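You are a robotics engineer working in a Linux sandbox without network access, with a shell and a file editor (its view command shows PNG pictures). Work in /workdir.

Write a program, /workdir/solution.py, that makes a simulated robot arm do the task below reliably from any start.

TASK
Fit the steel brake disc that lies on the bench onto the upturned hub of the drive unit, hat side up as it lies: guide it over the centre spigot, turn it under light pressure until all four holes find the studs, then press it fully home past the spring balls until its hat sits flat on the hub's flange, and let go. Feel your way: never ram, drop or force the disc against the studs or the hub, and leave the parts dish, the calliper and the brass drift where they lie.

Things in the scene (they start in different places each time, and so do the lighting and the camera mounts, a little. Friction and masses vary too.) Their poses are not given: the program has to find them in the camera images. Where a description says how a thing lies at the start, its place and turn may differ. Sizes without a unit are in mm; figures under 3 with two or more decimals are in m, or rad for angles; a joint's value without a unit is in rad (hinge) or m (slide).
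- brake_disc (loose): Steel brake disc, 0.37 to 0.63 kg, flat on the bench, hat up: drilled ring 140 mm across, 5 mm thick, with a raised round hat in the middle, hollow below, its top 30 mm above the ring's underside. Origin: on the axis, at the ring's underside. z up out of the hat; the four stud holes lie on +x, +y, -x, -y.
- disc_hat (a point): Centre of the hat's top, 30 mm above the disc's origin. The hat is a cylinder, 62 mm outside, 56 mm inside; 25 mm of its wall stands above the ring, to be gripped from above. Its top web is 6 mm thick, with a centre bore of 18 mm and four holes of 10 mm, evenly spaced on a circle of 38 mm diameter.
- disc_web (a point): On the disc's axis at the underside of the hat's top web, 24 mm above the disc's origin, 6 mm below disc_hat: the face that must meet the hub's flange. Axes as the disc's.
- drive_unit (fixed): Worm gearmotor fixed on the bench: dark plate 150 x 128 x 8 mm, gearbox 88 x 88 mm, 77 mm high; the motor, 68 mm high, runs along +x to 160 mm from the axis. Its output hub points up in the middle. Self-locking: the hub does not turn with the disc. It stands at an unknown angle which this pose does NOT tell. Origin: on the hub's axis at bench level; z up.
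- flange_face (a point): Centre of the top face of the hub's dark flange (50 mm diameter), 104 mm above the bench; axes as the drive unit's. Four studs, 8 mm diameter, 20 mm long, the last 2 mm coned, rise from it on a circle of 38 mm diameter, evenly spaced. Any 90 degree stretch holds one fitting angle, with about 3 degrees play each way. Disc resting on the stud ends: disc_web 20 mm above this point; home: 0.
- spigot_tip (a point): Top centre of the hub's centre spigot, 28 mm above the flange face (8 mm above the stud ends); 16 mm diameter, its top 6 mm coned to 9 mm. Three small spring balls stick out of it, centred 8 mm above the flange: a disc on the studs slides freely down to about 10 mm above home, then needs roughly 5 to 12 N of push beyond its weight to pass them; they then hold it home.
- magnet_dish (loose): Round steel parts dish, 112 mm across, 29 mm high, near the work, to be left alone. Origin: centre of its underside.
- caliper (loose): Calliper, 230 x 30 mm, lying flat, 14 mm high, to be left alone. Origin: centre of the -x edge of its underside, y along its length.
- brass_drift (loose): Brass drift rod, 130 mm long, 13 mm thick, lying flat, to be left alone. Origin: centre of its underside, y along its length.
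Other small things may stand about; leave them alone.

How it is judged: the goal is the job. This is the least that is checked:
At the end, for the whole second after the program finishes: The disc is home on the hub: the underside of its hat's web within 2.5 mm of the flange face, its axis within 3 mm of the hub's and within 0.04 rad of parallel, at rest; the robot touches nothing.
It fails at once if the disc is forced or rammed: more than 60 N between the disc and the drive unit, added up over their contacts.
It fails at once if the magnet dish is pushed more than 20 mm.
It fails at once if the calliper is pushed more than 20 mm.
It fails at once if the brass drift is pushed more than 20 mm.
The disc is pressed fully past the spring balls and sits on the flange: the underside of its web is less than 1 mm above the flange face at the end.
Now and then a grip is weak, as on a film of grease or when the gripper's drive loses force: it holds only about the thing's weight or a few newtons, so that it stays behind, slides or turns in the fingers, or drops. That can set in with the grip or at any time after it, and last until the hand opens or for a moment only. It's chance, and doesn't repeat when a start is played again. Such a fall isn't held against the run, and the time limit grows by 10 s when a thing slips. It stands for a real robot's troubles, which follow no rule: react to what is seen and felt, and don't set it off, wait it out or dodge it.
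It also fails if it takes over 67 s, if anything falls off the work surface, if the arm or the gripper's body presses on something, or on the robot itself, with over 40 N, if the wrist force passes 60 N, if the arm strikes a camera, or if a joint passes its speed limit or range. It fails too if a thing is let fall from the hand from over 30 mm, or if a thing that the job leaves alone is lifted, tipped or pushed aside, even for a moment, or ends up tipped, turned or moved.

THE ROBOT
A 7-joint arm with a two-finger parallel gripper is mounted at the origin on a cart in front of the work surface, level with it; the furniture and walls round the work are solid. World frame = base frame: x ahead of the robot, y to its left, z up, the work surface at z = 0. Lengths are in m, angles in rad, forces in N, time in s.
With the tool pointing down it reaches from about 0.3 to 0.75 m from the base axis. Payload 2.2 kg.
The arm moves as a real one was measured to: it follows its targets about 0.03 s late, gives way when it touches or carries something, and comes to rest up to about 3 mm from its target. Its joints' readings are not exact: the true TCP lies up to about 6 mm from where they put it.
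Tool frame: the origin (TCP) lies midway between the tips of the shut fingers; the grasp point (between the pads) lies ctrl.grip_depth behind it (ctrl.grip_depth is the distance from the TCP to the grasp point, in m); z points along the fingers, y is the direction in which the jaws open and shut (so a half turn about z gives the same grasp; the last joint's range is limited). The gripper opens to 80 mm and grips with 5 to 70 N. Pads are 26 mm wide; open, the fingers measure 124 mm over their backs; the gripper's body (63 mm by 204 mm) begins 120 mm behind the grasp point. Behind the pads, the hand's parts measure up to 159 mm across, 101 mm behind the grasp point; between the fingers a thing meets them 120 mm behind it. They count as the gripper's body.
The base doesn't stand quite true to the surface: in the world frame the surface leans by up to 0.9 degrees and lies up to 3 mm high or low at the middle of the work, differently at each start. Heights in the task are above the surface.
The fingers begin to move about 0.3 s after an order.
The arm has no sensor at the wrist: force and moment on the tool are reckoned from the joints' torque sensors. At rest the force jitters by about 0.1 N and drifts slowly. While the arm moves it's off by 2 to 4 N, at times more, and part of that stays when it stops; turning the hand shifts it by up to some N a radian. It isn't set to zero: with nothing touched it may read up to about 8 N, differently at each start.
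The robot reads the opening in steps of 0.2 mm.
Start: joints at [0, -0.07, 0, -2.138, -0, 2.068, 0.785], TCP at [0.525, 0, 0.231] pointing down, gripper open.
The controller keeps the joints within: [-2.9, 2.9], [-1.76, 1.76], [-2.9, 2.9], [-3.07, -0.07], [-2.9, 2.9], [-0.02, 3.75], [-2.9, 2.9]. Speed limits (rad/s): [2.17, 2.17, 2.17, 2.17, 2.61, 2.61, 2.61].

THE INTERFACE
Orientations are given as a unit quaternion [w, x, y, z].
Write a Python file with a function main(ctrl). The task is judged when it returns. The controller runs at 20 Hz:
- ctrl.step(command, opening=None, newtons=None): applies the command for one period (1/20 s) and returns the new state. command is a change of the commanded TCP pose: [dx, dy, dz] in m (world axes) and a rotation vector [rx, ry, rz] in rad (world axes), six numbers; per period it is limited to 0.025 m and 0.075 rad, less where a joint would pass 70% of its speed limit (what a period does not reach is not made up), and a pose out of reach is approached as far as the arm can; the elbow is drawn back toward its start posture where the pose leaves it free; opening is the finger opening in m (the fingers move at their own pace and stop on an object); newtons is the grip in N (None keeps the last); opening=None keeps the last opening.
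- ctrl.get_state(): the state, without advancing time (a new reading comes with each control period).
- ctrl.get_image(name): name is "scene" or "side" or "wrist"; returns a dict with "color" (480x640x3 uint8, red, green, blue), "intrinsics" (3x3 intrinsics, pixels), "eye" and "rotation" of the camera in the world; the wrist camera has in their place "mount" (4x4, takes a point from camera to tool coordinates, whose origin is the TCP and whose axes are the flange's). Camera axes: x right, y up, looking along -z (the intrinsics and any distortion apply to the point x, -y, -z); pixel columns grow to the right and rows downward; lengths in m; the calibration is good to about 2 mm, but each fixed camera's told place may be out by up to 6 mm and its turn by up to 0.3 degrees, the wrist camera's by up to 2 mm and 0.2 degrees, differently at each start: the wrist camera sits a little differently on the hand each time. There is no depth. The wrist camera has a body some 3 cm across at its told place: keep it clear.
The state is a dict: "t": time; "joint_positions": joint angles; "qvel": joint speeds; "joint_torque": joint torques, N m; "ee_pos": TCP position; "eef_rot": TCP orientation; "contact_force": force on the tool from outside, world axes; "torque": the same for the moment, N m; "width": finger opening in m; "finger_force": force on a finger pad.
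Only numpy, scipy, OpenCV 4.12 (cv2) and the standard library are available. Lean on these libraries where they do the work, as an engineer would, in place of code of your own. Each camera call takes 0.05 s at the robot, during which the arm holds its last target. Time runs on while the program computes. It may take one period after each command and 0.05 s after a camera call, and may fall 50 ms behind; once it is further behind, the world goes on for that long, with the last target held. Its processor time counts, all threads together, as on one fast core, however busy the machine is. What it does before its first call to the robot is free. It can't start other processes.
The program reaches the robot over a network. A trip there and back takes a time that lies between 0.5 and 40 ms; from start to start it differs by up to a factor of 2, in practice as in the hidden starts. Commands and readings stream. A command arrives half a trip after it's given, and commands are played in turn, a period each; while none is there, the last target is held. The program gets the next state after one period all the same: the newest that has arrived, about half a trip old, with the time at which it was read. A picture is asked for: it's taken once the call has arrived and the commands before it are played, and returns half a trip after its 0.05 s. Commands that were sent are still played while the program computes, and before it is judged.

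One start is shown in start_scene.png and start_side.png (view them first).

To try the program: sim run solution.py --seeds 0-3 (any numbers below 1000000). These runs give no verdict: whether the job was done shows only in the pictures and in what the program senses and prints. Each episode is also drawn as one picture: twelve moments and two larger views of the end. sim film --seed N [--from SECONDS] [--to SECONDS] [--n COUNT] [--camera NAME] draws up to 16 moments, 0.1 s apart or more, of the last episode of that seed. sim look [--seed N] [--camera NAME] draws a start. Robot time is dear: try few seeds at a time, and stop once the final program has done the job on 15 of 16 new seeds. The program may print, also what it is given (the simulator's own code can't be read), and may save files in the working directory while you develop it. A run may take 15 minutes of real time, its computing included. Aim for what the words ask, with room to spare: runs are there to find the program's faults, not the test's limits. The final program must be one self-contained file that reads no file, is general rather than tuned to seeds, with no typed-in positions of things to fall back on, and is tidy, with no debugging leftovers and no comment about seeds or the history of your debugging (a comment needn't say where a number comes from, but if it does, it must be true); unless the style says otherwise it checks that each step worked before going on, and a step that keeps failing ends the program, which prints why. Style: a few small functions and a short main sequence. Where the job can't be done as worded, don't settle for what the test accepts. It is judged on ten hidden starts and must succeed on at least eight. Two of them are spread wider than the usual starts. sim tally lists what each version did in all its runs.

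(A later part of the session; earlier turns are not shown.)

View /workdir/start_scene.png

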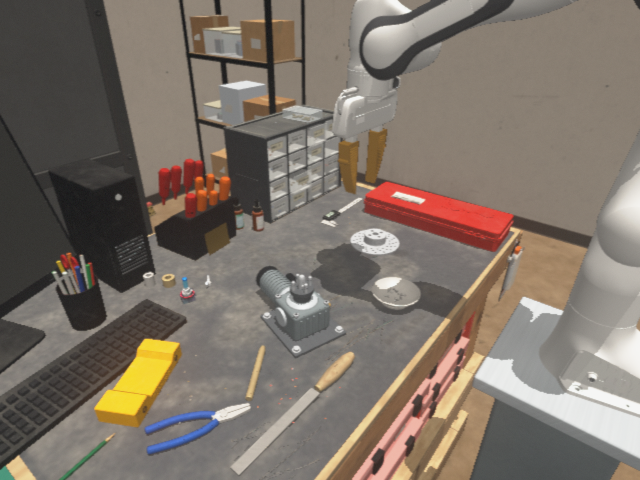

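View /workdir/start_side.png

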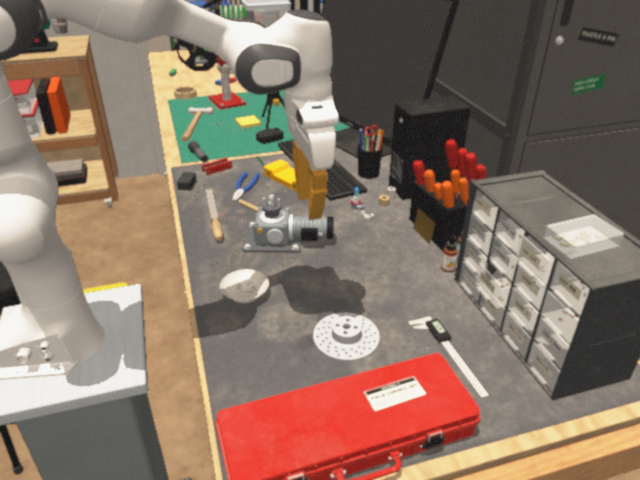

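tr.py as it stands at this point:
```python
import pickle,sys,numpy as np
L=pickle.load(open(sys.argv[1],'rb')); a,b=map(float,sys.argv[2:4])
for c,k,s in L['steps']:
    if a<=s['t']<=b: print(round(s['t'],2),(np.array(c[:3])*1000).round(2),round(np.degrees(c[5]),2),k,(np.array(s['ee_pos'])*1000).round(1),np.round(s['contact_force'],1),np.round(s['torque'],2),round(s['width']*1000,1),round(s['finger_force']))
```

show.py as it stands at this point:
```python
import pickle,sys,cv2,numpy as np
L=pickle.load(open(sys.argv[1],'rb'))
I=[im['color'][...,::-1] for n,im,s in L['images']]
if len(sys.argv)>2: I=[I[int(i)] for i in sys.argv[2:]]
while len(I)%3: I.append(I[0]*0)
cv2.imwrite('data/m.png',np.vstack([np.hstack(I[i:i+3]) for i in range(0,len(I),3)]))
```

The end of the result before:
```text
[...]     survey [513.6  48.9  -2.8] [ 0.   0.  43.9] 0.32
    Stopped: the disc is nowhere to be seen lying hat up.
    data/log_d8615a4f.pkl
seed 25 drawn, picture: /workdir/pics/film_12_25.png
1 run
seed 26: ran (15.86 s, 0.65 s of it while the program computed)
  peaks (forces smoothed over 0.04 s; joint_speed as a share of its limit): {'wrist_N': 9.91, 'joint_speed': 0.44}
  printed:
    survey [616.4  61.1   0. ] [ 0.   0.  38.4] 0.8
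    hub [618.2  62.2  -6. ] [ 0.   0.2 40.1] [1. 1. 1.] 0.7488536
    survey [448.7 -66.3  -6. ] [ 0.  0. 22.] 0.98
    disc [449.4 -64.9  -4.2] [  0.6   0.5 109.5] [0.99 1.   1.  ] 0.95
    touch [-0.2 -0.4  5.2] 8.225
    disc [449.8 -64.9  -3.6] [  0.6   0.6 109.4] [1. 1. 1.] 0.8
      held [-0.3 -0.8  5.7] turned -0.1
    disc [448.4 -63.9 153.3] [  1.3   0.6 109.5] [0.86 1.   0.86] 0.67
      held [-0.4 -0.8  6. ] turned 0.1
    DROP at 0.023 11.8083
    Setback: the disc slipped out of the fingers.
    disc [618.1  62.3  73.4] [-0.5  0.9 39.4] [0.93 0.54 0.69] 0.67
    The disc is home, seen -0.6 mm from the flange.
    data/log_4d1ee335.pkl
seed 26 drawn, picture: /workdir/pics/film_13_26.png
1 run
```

```bash
cd /workdir; python3 tr.py data/log_283875bc.pkl 29 34.5 | awk 'NR%2'; python3 tr.py data/log_283875bc.pkl 9 11.5| awk 'NR%2'; python3 show.py data/log_d8615a4f.pkl 7 8 9 10 13 14; python3 - <<'E'
import pickle,numpy as np
L=pickle.load(open('data/log_283875bc.pkl','rb'))
for c,k,s in L['steps']:
    r=np.abs(s['qvel'])/np.array([2.17]*4+[2.61]*3)
    if r.max()>0.6: print(round(s['t'],2),r.round(2),np.round(s['joint_positions'],2),np.round(c,3))
E
```

View /workdir/data/m.png

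View /workdir/pics/film_11_24.png

```text
29.02 [ 6.77 -4.32 -5.85] 1.22 {} [601.9  82.6 270.3] [-0.7 -0.9  2.5] [-0.6  -0.16  0.05] 80.1 0
29.12 [ 6.27 -4.01 -5.43] 1.13 {} [614.5  74.6 258.7] [ 0.1 -2.   1.5] [-0.76 -0.37  0.15] 80.1 0
29.23 [ 5.41 -3.46 -4.68] 0.98 {} [623.8  69.8 251.7] [-0.2 -1.4  1.6] [-0.79 -0.43  0.09] 80.1 0
29.32 [ 4.24 -2.71 -3.67] 0.77 {} [630.6  67.  248.3] [-1.1 -0.8  1.8] [-0.75 -0.52  0.02] 80.1 0
29.43 [ 2.82 -1.8  -2.44] 0.51 {} [635.8  64.6 245.8] [0.3 0.3 1.5] [-0.79 -0.59 -0.11] 80.1 0
29.52 [ 1.24 -0.79 -1.07] 0.22 {} [639.4  63.4 244.1] [-0.1 -1.2  1.1] [-0.89 -0.64  0.06] 80.1 0
29.62 [0 0 0] 0.0 {} [640.4  64.4 244.1] [-0.9 -0.5  0.9] [-0.71 -0.65  0.06] 80.1 0
29.73 [0 0 0] 0.0 {} [640.8  63.8 244.6] [-0.5 -0.8  0.1] [-0.81 -0.74  0.07] 80.1 0
29.82 [0 0 0] 0.0 {} [640.   63.8 247.3] [-0.3  0.   0.6] [-0.74 -0.74 -0.01] 80.1 0
29.98 [-0.61  0.51 -1.02] 0.0 {} [640.   64.2 246.7] [-0.1 -0.2  1.3] [-0.71 -0.64 -0.01] 80.1 0
30.07 [-2.92  2.45 -4.88] 0.0 {} [640.1  65.8 241.9] [ 1.  -3.6  1.3] [-0.79 -0.73  0.39] 80.1 0
30.18 [-4.72  3.97 -7.9 ] 0.0 {} [634.4  70.6 235.3] [ 1.7 -2.5  3.6] [-0.79 -0.39  0.34] 80.1 0
30.27 [-5.71  4.8  -9.55] 0.0 {} [625.4  78.4 222.9] [ 1.1 -1.5  2.9] [-0.7  -0.54  0.23] 80.1 0
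30.38 [-5.71  4.8  -9.55] 0.0 {} [614.8  87.8 202.5] [ 0.7 -1.3  3.5] [-0.78 -0.36  0.17] 80.1 0
30.48 [-4.72  3.97 -7.9 ] 0.0 {} [603.1  96.7 180.9] [-0.2 -1.4  1.9] [-0.82 -0.36  0.25] 80.1 0
30.57 [-2.92  2.45 -4.88] 0.0 {} [594.4 103.8 166.9] [-0.  -0.8  1.7] [-0.77 -0.35  0.22] 80.1 0
30.68 [-0.61  0.51 -1.02] 0.0 {} [590.3 106.9 161.3] [ 0.1 -0.9  1.6] [-0.74 -0.37  0.25] 80.1 0
30.77 [0 0 0] 0.0 {} [590.5 106.5 161.5] [ 0.5 -1.9  2.1] [-0.75 -0.5   0.27] 80.1 0
30.88 [-0.16  0.13 -0.27] 0.0 {} [591.2 105.9 162.3] [ 0.2 -2.   1.5] [-0.77 -0.58  0.27] 80.1 0
30.98 [-0.75  0.61 -1.3 ] 0.0 {} [590.3 106.7 161.8] [ 0.9 -2.3  1.8] [-0.75 -0.59  0.33] 80.1 0
31.07 [-1.23  1.   -2.13] 0.0 {} [588.3 108.8 158.4] [ 1.7 -2.   1.6] [-0.73 -0.59  0.31] 80.1 0
31.18 [-1.52  1.24 -2.63] 0.0 {} [585.7 111.3 152.9] [ 1.3 -1.8  2.1] [-0.77 -0.47  0.26] 80.1 0
31.27 [-1.58  1.29 -2.74] 0.0 {} [582.3 113.8 147.4] [ 0.9 -1.1  1.9] [-0.77 -0.48  0.18] 80.1 0
31.38 [-1.4   1.14 -2.43] 0.0 {} [579.2 116.2 142.2] [ 0.6 -2.1  2. ] [-0.76 -0.49  0.33] 80.1 0
31.48 [-1.01  0.82 -1.75] 0.0 {} [576.8 118.1 137.8] [ 1.7 -3.4  4.4] [-0.98 -0.36  0.46] 80.1 2
31.57 [-0.46  0.38 -0.8 ] 0.0 {} [575.9 118.3 136.8] [ 2.2 -3.7  5.3] [-1.06 -0.4   0.45] 80.1 2
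31.68 [0 0 0] 0.0 {'opening': 0.05, 'newtons': 60} [575.8 118.4 136.7] [ 2.1 -3.7  5.4] [-1.09 -0.44  0.4 ] 80.1 2
31.77 [0 0 0] 0.0 {} [575.7 118.3 136.6] [ 2.  -3.9  5.7] [-1.09 -0.39  0.44] 80.1 2
31.88 [0 0 0] 0.0 {} [575.6 118.3 136.7] [ 2.2 -3.8  5.4] [-1.09 -0.45  0.42] 80.1 2
31.98 [0 0 0] 0.0 {} [575.7 118.  136.6] [ 2.6 -4.4  4.7] [-1.46 -0.65  0.47] 77.9 2
32.08 [0 0 0] 0.0 {} [576.8 115.9 135.6] [ 3.2 -5.6  3.9] [-1.95 -1.13  0.39] 69.3 2
32.17 [0 0 0] 0.0 {} [577.4 115.2 135.3] [ 3.9 -4.6  4. ] [-1.9  -1.35  0.16] 59.3 2
32.27 [0 0 0] 0.0 {} [577.6 115.4 135.3] [ 4.2 -4.5  4.2] [-1.75 -1.43  0.13] 51.6 3
32.38 [0 0 0] 0.0 {} [577.6 116.3 135.6] [ 3.7 -5.1  4.7] [-1.69 -1.36  0.24] 50.2 3
32.48 [0 0 0] 0.0 {} [577.7 116.1 135.6] [ 3.5 -5.2  4.6] [-1.63 -1.32  0.27] 50.0 3
32.58 [0 0 0] 0.0 {} [577.7 116.2 135.8] [ 3.6 -5.5  4.2] [-1.66 -1.37  0.29] 50.0 3
32.67 [0 0 0] 0.0 {} [577.7 116.2 135.8] [ 3.6 -5.4  4.2] [-1.67 -1.39  0.31] 50.0 3
32.77 [-0.14  0.23  2.59] 0.0 {} [577.9 116.4 136.1] [ 3.  -5.7  2.9] [-1.73 -1.38  0.35] 50.0 3
32.88 [-0.25  0.41  4.57] 0.0 {} [577.  118.  140.7] [ 0.7 -2.9 -1. ] [-0.97 -1.16  0.21] 50.0 0
32.98 [-0.21  0.35  3.87] 0.0 {} [573.4 121.5 151.5] [-0.6 -1.  -1.2] [-0.62 -0.87  0.25] 50.0 0
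33.08 [-0.05  0.08  0.91] 0.0 {} [573.8 121.9 160.3] [-0.5 -1.   1.6] [-0.6  -0.79  0.14] 50.0 0
33.17 [0 0 0] 0.0 {} [573.2 121.1 160.5] [ 0.  -1.6  0.8] [-0.73 -0.71  0.22] 50.0 0
33.27 [0 0 0] 0.0 {} [572.4 120.9 157.8] [-0.3 -1.1  1.1] [-0.82 -0.54  0.14] 50.0 0
33.38 [0 0 0] 0.0 {} [572.8 121.4 157.8] [-0.4 -0.9  2.1] [-0.77 -0.5   0.1 ] 50.0 0
33.48 [0 0 0] 0.0 {} [573.1 121.6 158.1] [-0.3 -0.6  2.3] [-0.77 -0.48  0.06] 56.2 0
33.58 [0 0 0] 0.0 {} [573.2 121.5 158.2] [-0.3 -0.8  2.1] [-0.78 -0.47  0.08] 65.7 0
33.67 [0 0 0] 0.0 {} [573.2 121.5 158.2] [-0.3 -0.8  2. ] [-0.79 -0.5   0.09] 75.8 0
33.77 [0 0 0] 0.0 {} [573.2 121.6 158.3] [-0.3 -0.7  2. ] [-0.79 -0.49  0.1 ] 79.3 0
33.88 [0 0 0] 0.0 {} [573.2 121.7 158.3] [-0.1 -0.7  1.9] [-0.78 -0.53  0.06] 79.8 0
33.98 [ 0.53 -0.44  0.91] 0.0 {} [573.3 121.6 158.4] [-0.2 -0.7  1.5] [-0.77 -0.52  0.09] 80.1 0
34.08 [ 2.25 -1.86  3.9 ] 0.0 {} [575.5 120.5 161.4] [-2.2  0.7 -0.3] [-0.77 -0.68 -0.09] 80.1 0
34.17 [ 2.65 -2.19  4.6 ] 0.0 {} [580.6 116.3 171.5] [-0.9 -0.8 -0.4] [-0.7  -0.85  0.12] 80.1 0
34.27 [ 1.5  -1.24  2.6 ] 0.0 {} [585.8 111.  182.3] [-0.5 -1.3  1.1] [-0.72 -0.85  0.09] 80.1 0
34.38 [0.   0.   1.06] 0.0 {} [587.6 109.1 185.4] [ 0.6 -2.2  0.6] [-0.77 -0.83  0.23] 80.1 0
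34.48 [0.   0.   4.86] 0.0 {} [587.2 110.6 185.9] [ 0.7 -2.  -1.1] [-0.8  -0.72  0.33] 80.1 0
9.03 [0 0 0] 0.0 {} [587.9 -37.7   2.3] [-0.3 -1.3  1.7] [-0.22  0.3   0.13] 58.8 60
9.13 [0 0 0] 0.0 {} [587.9 -37.7   2.3] [-0.4 -1.3  1.7] [-0.26  0.29  0.1 ] 58.8 60
9.23 [0 0 0] 0.0 {} [587.9 -37.8   2.3] [-0.4 -1.3  1.9] [-0.26  0.31  0.12] 58.8 60
9.33 [0 0 0] 0.0 {} [587.9 -37.7   2.2] [-0.3 -1.3  1.9] [-0.26  0.3   0.11] 58.8 60
9.56 [ 0.07 -0.07  3.23] -0.0 {} [587.9 -37.7   2.5] [ 0.1 -1.1 -3.6] [-0.18  0.23  0.12] 58.8 60
9.66 [ 0.12 -0.13  5.71] -0.0 {} [588.1 -37.5   7.2] [ 0.2 -1.  -6.9] [-0.08  0.1   0.18] 58.8 60
9.76 [ 0.1  -0.11  4.84] -0.0 {} [589.2 -37.9  21.5] [-1.3 -0.8 -5.1] [-0.04 -0.06  0.01] 58.8 60
9.86 [ 0.02 -0.03  1.13] -0.0 {} [588.8 -38.1  33.9] [-0.6 -0.8 -2.3] [-0.05 -0.07  0.06] 58.8 60
9.96 [-0.    0.    3.82] -0.0 {} [587.8 -37.9  34.8] [ 0.3 -0.9 -5. ] [-0.09  0.11  0.14] 58.8 60
10.06 [-0.    0.    8.35] -0.0 {} [588.2 -38.   38.4] [-0.7 -1.3 -8.6] [-0.11  0.13  0.17] 58.8 60
10.16 [-0.    0.   11.61] -0.0 {} [590.  -38.2  59.1] [-0.2 -1.4 -8.5] [-0.04 -0.18  0.17] 58.8 60
10.26 [-0.   0.  13.1] -0.0 {} [590.  -38.   90.8] [ 0.3 -1.2 -3.8] [-0.08 -0.04  0.15] 57.8 44
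10.36 [-0.    0.   12.59] -0.0 {} [588.8 -37.7 119.5] [-0.8 -0.7 -3.8] [ 0.01 -0.01  0.11] 56.9 60
10.46 [-0.    0.   10.17] -0.0 {} [588.2 -37.6 140.7] [-0.5 -1.7 -4.4] [-0.09  0.03  0.23] 56.4 60
10.56 [-0.   0.   6.2] -0.0 {} [588.7 -37.7 157.2] [-0.6 -1.1 -3.3] [-0.1   0.    0.11] 56.4 60
10.66 [-0.    0.    1.29] -0.0 {} [588.3 -37.7 166.4] [ 0.2 -1.2 -3.2] [-0.05 -0.13  0.19] 56.4 60
10.76 [0 0 0] 0.0 {} [587.4 -37.6 165.9] [ 0.4 -1.1 -3.3] [-0.13  0.11  0.18] 56.4 60
10.86 [0 0 0] 0.0 {} [586.7 -37.7 163.3] [ 0.2 -0.7 -3.6] [-0.18  0.34  0.14] 56.4 60
11.08 [ 0.   -0.02 -2.45] -0.0 {} [587.4 -37.7 163.1] [ 0.8 -0.4 -1.8] [-0.17  0.22  0.1 ] 56.4 60
11.18 [ 0.01 -0.05 -5.5 ] -0.0 {} [586.6 -37.7 158. ] [ 0.3 -0.8  0.6] [-0.24  0.43  0.14] 56.4 60
11.28 [ 0.01 -0.07 -8.06] -0.0 {} [586.2 -37.8 143.5] [-1.1 -1.6 -0.6] [-0.24  0.44  0.17] 56.4 60
11.38 [ 0.01 -0.09 -9.91] -0.0 {} [586.1 -38.  123. ] [-0.9 -0.8 -1. ] [-0.25  0.53  0.08] 56.4 60
11.48 [  0.02  -0.1  -10.88] -0.0 {} [586.2 -38.3 101.4] [-0.2 -1.1 -1.5] [-0.24  0.43  0.14] 56.4 60
28.98 [0.2  0.56 0.   0.65 0.17 0.34 0.3 ] [ 0.05  0.36 -0.04 -1.44  0.25  1.57  0.58] [ 0.007 -0.004 -0.006  0.03   0.025  0.022]
29.02 [0.2  0.58 0.02 0.7  0.15 0.36 0.25] [ 0.03  0.42 -0.04 -1.37  0.27  1.52  0.55] [ 0.007 -0.004 -0.006  0.029  0.025  0.021]
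29.07 [0.18 0.58 0.04 0.72 0.12 0.36 0.2 ] [ 0.01  0.49 -0.03 -1.29  0.29  1.47  0.52] [ 0.007 -0.004 -0.006  0.029  0.024  0.021]
29.12 [0.16 0.55 0.05 0.72 0.09 0.35 0.14] [-0.01  0.55 -0.03 -1.21  0.3   1.43  0.5 ] [ 0.006 -0.004 -0.005  0.027  0.023  0.02 ]
29.18 [0.14 0.51 0.06 0.7  0.07 0.33 0.1 ] [-0.03  0.6  -0.02 -1.13  0.31  1.38  0.48] [ 0.006 -0.004 -0.005  0.026  0.021  0.019]
29.23 [0.11 0.47 0.06 0.69 0.06 0.32 0.06] [-0.04  0.66 -0.02 -1.06  0.32  1.34  0.47] [ 0.005 -0.003 -0.005  0.024  0.02   0.017]
29.27 [0.09 0.45 0.05 0.68 0.04 0.31 0.03] [-0.05  0.71 -0.01 -0.99  0.33  1.3   0.47] [ 0.005 -0.003 -0.004  0.021  0.018  0.015]
29.32 [0.08 0.44 0.05 0.69 0.04 0.3  0.  ] [-0.06  0.75 -0.   -0.91  0.33  1.26  0.46] [ 0.004 -0.003 -0.004  0.018  0.015  0.013]
29.38 [0.07 0.43 0.05 0.69 0.03 0.29 0.  ] [-0.07  0.8   0.   -0.84  0.34  1.22  0.46] [ 0.004 -0.002 -0.003  0.016  0.013  0.011]
29.43 [0.06 0.43 0.05 0.69 0.02 0.28 0.03] [-0.07  0.85  0.01 -0.76  0.34  1.18  0.47] [ 0.003 -0.002 -0.002  0.012  0.01   0.009]
29.48 [0.05 0.42 0.06 0.7  0.01 0.26 0.07] [-0.08  0.89  0.01 -0.69  0.35  1.15  0.47] [ 0.002 -0.001 -0.002  0.009  0.007  0.006]
29.52 [0.04 0.4  0.09 0.7  0.   0.26 0.08] [-0.09  0.94  0.02 -0.61  0.35  1.11  0.48] [ 0.001 -0.001 -0.001  0.005  0.004  0.004]
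29.57 [0.03 0.35 0.09 0.61 0.   0.22 0.09] [-0.09  0.98  0.03 -0.54  0.35  1.08  0.49] [ 0.    -0.    -0.     0.002  0.002  0.001]
30.07 [0.01 0.39 0.04 0.75 0.01 0.3  0.09] [-0.11  0.94  0.09 -0.62  0.3   1.12  0.5 ] [-0.003  0.002 -0.005  0.     0.     0.   ]
30.12 [0.02 0.42 0.03 0.81 0.   0.31 0.08] [-0.11  0.9   0.09 -0.7   0.3   1.16  0.48] [-0.004  0.003 -0.007  0.     0.     0.   ]
30.18 [0.03 0.4  0.02 0.78 0.   0.31 0.07] [-0.11  0.85  0.08 -0.79  0.3   1.2   0.47] [-0.005  0.004 -0.008  0.     0.     0.   ]
30.23 [0.04 0.35 0.02 0.74 0.   0.31 0.07] [-0.1   0.81  0.08 -0.87  0.3   1.25  0.47] [-0.005  0.004 -0.009  0.     0.     0.   ]
30.27 [0.05 0.3  0.01 0.71 0.01 0.33 0.06] [-0.1   0.78  0.08 -0.95  0.3   1.29  0.46] [-0.006  0.005 -0.01   0.     0.     0.   ]
30.32 [0.05 0.27 0.01 0.7  0.01 0.35 0.06] [-0.09  0.75  0.08 -1.02  0.3   1.33  0.45] [-0.006  0.005 -0.01   0.     0.     0.   ]
30.38 [0.05 0.24 0.   0.68 0.01 0.35 0.06] [-0.09  0.72  0.08 -1.1   0.3   1.38  0.44] [-0.006  0.005 -0.01   0.     0.     0.   ]
30.43 [0.05 0.21 0.   0.61 0.01 0.33 0.05] [-0.08  0.69  0.08 -1.17  0.3   1.42  0.43] [-0.005  0.004 -0.009  0.     0.     0.   ]
39.53 [0.16 0.56 0.01 0.65 0.18 0.33 0.22] [ 0.02  0.34  0.05 -1.41  0.16  1.57  0.79] [ 0.007 -0.003 -0.006  0.029  0.03   0.011]
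39.58 [0.16 0.58 0.   0.7  0.16 0.35 0.19] [-0.    0.4   0.05 -1.34  0.18  1.52  0.77] [ 0.007 -0.003 -0.006  0.029  0.029  0.011]
39.63 [0.14 0.58 0.   0.72 0.13 0.35 0.15] [-0.02  0.46  0.05 -1.26  0.2   1.48  0.74] [ 0.006 -0.003 -0.006  0.028  0.028  0.011]
39.68 [0.12 0.55 0.01 0.72 0.11 0.34 0.11] [-0.03  0.52  0.05 -1.18  0.22  1.43  0.73] [ 0.006 -0.003 -0.006  0.026  0.027  0.01 ]
39.73 [0.1  0.51 0.03 0.7  0.08 0.33 0.07] [-0.04  0.58  0.06 -1.11  0.23  1.39  0.72] [ 0.006 -0.003 -0.005  0.024  0.025  0.01 ]
39.78 [0.08 0.48 0.04 0.69 0.06 0.32 0.03] [-0.05  0.64  0.06 -1.03  0.24  1.34  0.71] [ 0.005 -0.003 -0.005  0.022  0.023  0.009]
39.83 [0.06 0.45 0.04 0.69 0.05 0.31 0.  ] [-0.06  0.69  0.07 -0.96  0.25  1.3   0.71] [ 0.004 -0.002 -0.004  0.019  0.02   0.008]
39.88 [0.05 0.44 0.04 0.69 0.04 0.3  0.  ] [-0.07  0.73  0.07 -0.88  0.25  1.26  0.71] [ 0.004 -0.002 -0.004  0.016  0.017  0.006]
39.93 [0.04 0.43 0.04 0.69 0.03 0.29 0.01] [-0.07  0.78  0.07 -0.81  0.26  1.22  0.71] [ 0.003 -0.002 -0.003  0.013  0.013  0.005]
39.98 [0.03 0.43 0.04 0.69 0.02 0.28 0.04] [-0.07  0.83  0.08 -0.73  0.26  1.19  0.71] [ 0.002 -0.001 -0.002  0.009  0.01   0.004]
40.03 [0.02 0.42 0.05 0.7  0.01 0.27 0.05] [-0.08  0.87  0.08 -0.66  0.26  1.15  0.72] [ 0.001 -0.001 -0.001  0.006  0.006  0.002]
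40.08 [0.01 0.38 0.06 0.65 0.   0.24 0.06] [-0.08  0.92  0.09 -0.58  0.26  1.12  0.73] [ 0.    -0.    -0.     0.002  0.002  0.001]
40.59 [0.01 0.36 0.   0.72 0.   0.3  0.07] [-0.09  0.9   0.12 -0.63  0.24  1.14  0.73] [-0.003  0.002 -0.005  0.     0.     0.   ]
40.64 [0.   0.41 0.01 0.8  0.   0.32 0.06] [-0.09  0.85  0.12 -0.71  0.24  1.18  0.72] [-0.004  0.003 -0.007  0.     0.     0.   ]
40.69 [0.01 0.4  0.   0.79 0.   0.32 0.05] [-0.09  0.81  0.12 -0.8   0.24  1.22  0.72] [-0.005  0.004 -0.008  0.     0.     0.   ]
40.74 [0.02 0.35 0.   0.75 0.01 0.32 0.05] [-0.09  0.77  0.12 -0.88  0.24  1.26  0.71] [-0.005  0.004 -0.009  0.     0.     0.   ]
40.79 [0.02 0.31 0.   0.71 0.02 0.33 0.05] [-0.08  0.73  0.12 -0.96  0.24  1.31  0.7 ] [-0.006  0.005 -0.01   0.     0.     0.   ]
40.84 [0.03 0.27 0.   0.7  0.02 0.35 0.05] [-0.08  0.7   0.12 -1.04  0.25  1.35  0.7 ] [-0.006  0.005 -0.01   0.     0.     0.   ]
40.89 [0.04 0.25 0.   0.68 0.02 0.35 0.05] [-0.08  0.67  0.12 -1.11  0.25  1.4   0.69] [-0.006  0.005 -0.01   0.     0.     0.   ]
40.94 [0.04 0.22 0.   0.62 0.02 0.33 0.04] [-0.07  0.65  0.12 -1.18  0.25  1.44  0.68] [-0.005  0.004 -0.009  0.     0.     0.   ]
49.92 [0.18 0.55 0.01 0.65 0.19 0.33 0.23] [ 0.04  0.34  0.04 -1.37  0.15  1.54  0.81] [ 0.007 -0.004 -0.006  0.029  0.029  0.011]
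49.97 [0.17 0.57 0.   0.69 0.16 0.35 0.19] [ 0.02  0.4   0.04 -1.3   0.17  1.5   0.79] [ 0.006 -0.004 -0.006  0.028  0.028  0.011]
50.02 [0.15 0.57 0.   0.72 0.14 0.35 0.15] [ 0.    0.46  0.04 -1.22  0.19  1.45  0.77] [ 0.006 -0.004 -0.006  0.026  0.027  0.01 ]
50.07 [0.12 0.54 0.01 0.71 0.11 0.34 0.11] [-0.01  0.52  0.04 -1.14  0.21  1.41  0.75] [ 0.006 -0.004 -0.005  0.024  0.025  0.009]
50.12 [0.11 0.5  0.03 0.7  0.09 0.33 0.07] [-0.02  0.58  0.04 -1.07  0.22  1.37  0.74] [ 0.005 -0.003 -0.005  0.022  0.023  0.008]
50.17 [0.09 0.47 0.04 0.69 0.06 0.32 0.03] [-0.03  0.63  0.05 -0.99  0.23  1.32  0.73] [ 0.005 -0.003 -0.004  0.019  0.02   0.007]
50.22 [0.07 0.45 0.04 0.69 0.05 0.31 0.01] [-0.04  0.68  0.05 -0.92  0.24  1.28  0.73] [ 0.004 -0.002 -0.004  0.016  0.017  0.006]
50.27 [0.05 0.44 0.04 0.69 0.04 0.3  0.  ] [-0.05  0.73  0.05 -0.84  0.25  1.24  0.73] [ 0.003 -0.002 -0.003  0.013  0.013  0.005]
50.32 [0.04 0.43 0.04 0.69 0.03 0.29 0.01] [-0.05  0.78  0.06 -0.77  0.25  1.2   0.73] [ 0.002 -0.001 -0.002  0.009  0.01   0.004]
50.37 [0.03 0.42 0.04 0.69 0.02 0.28 0.04] [-0.06  0.82  0.06 -0.69  0.25  1.17  0.73] [ 0.001 -0.001 -0.001  0.006  0.006  0.002]
```

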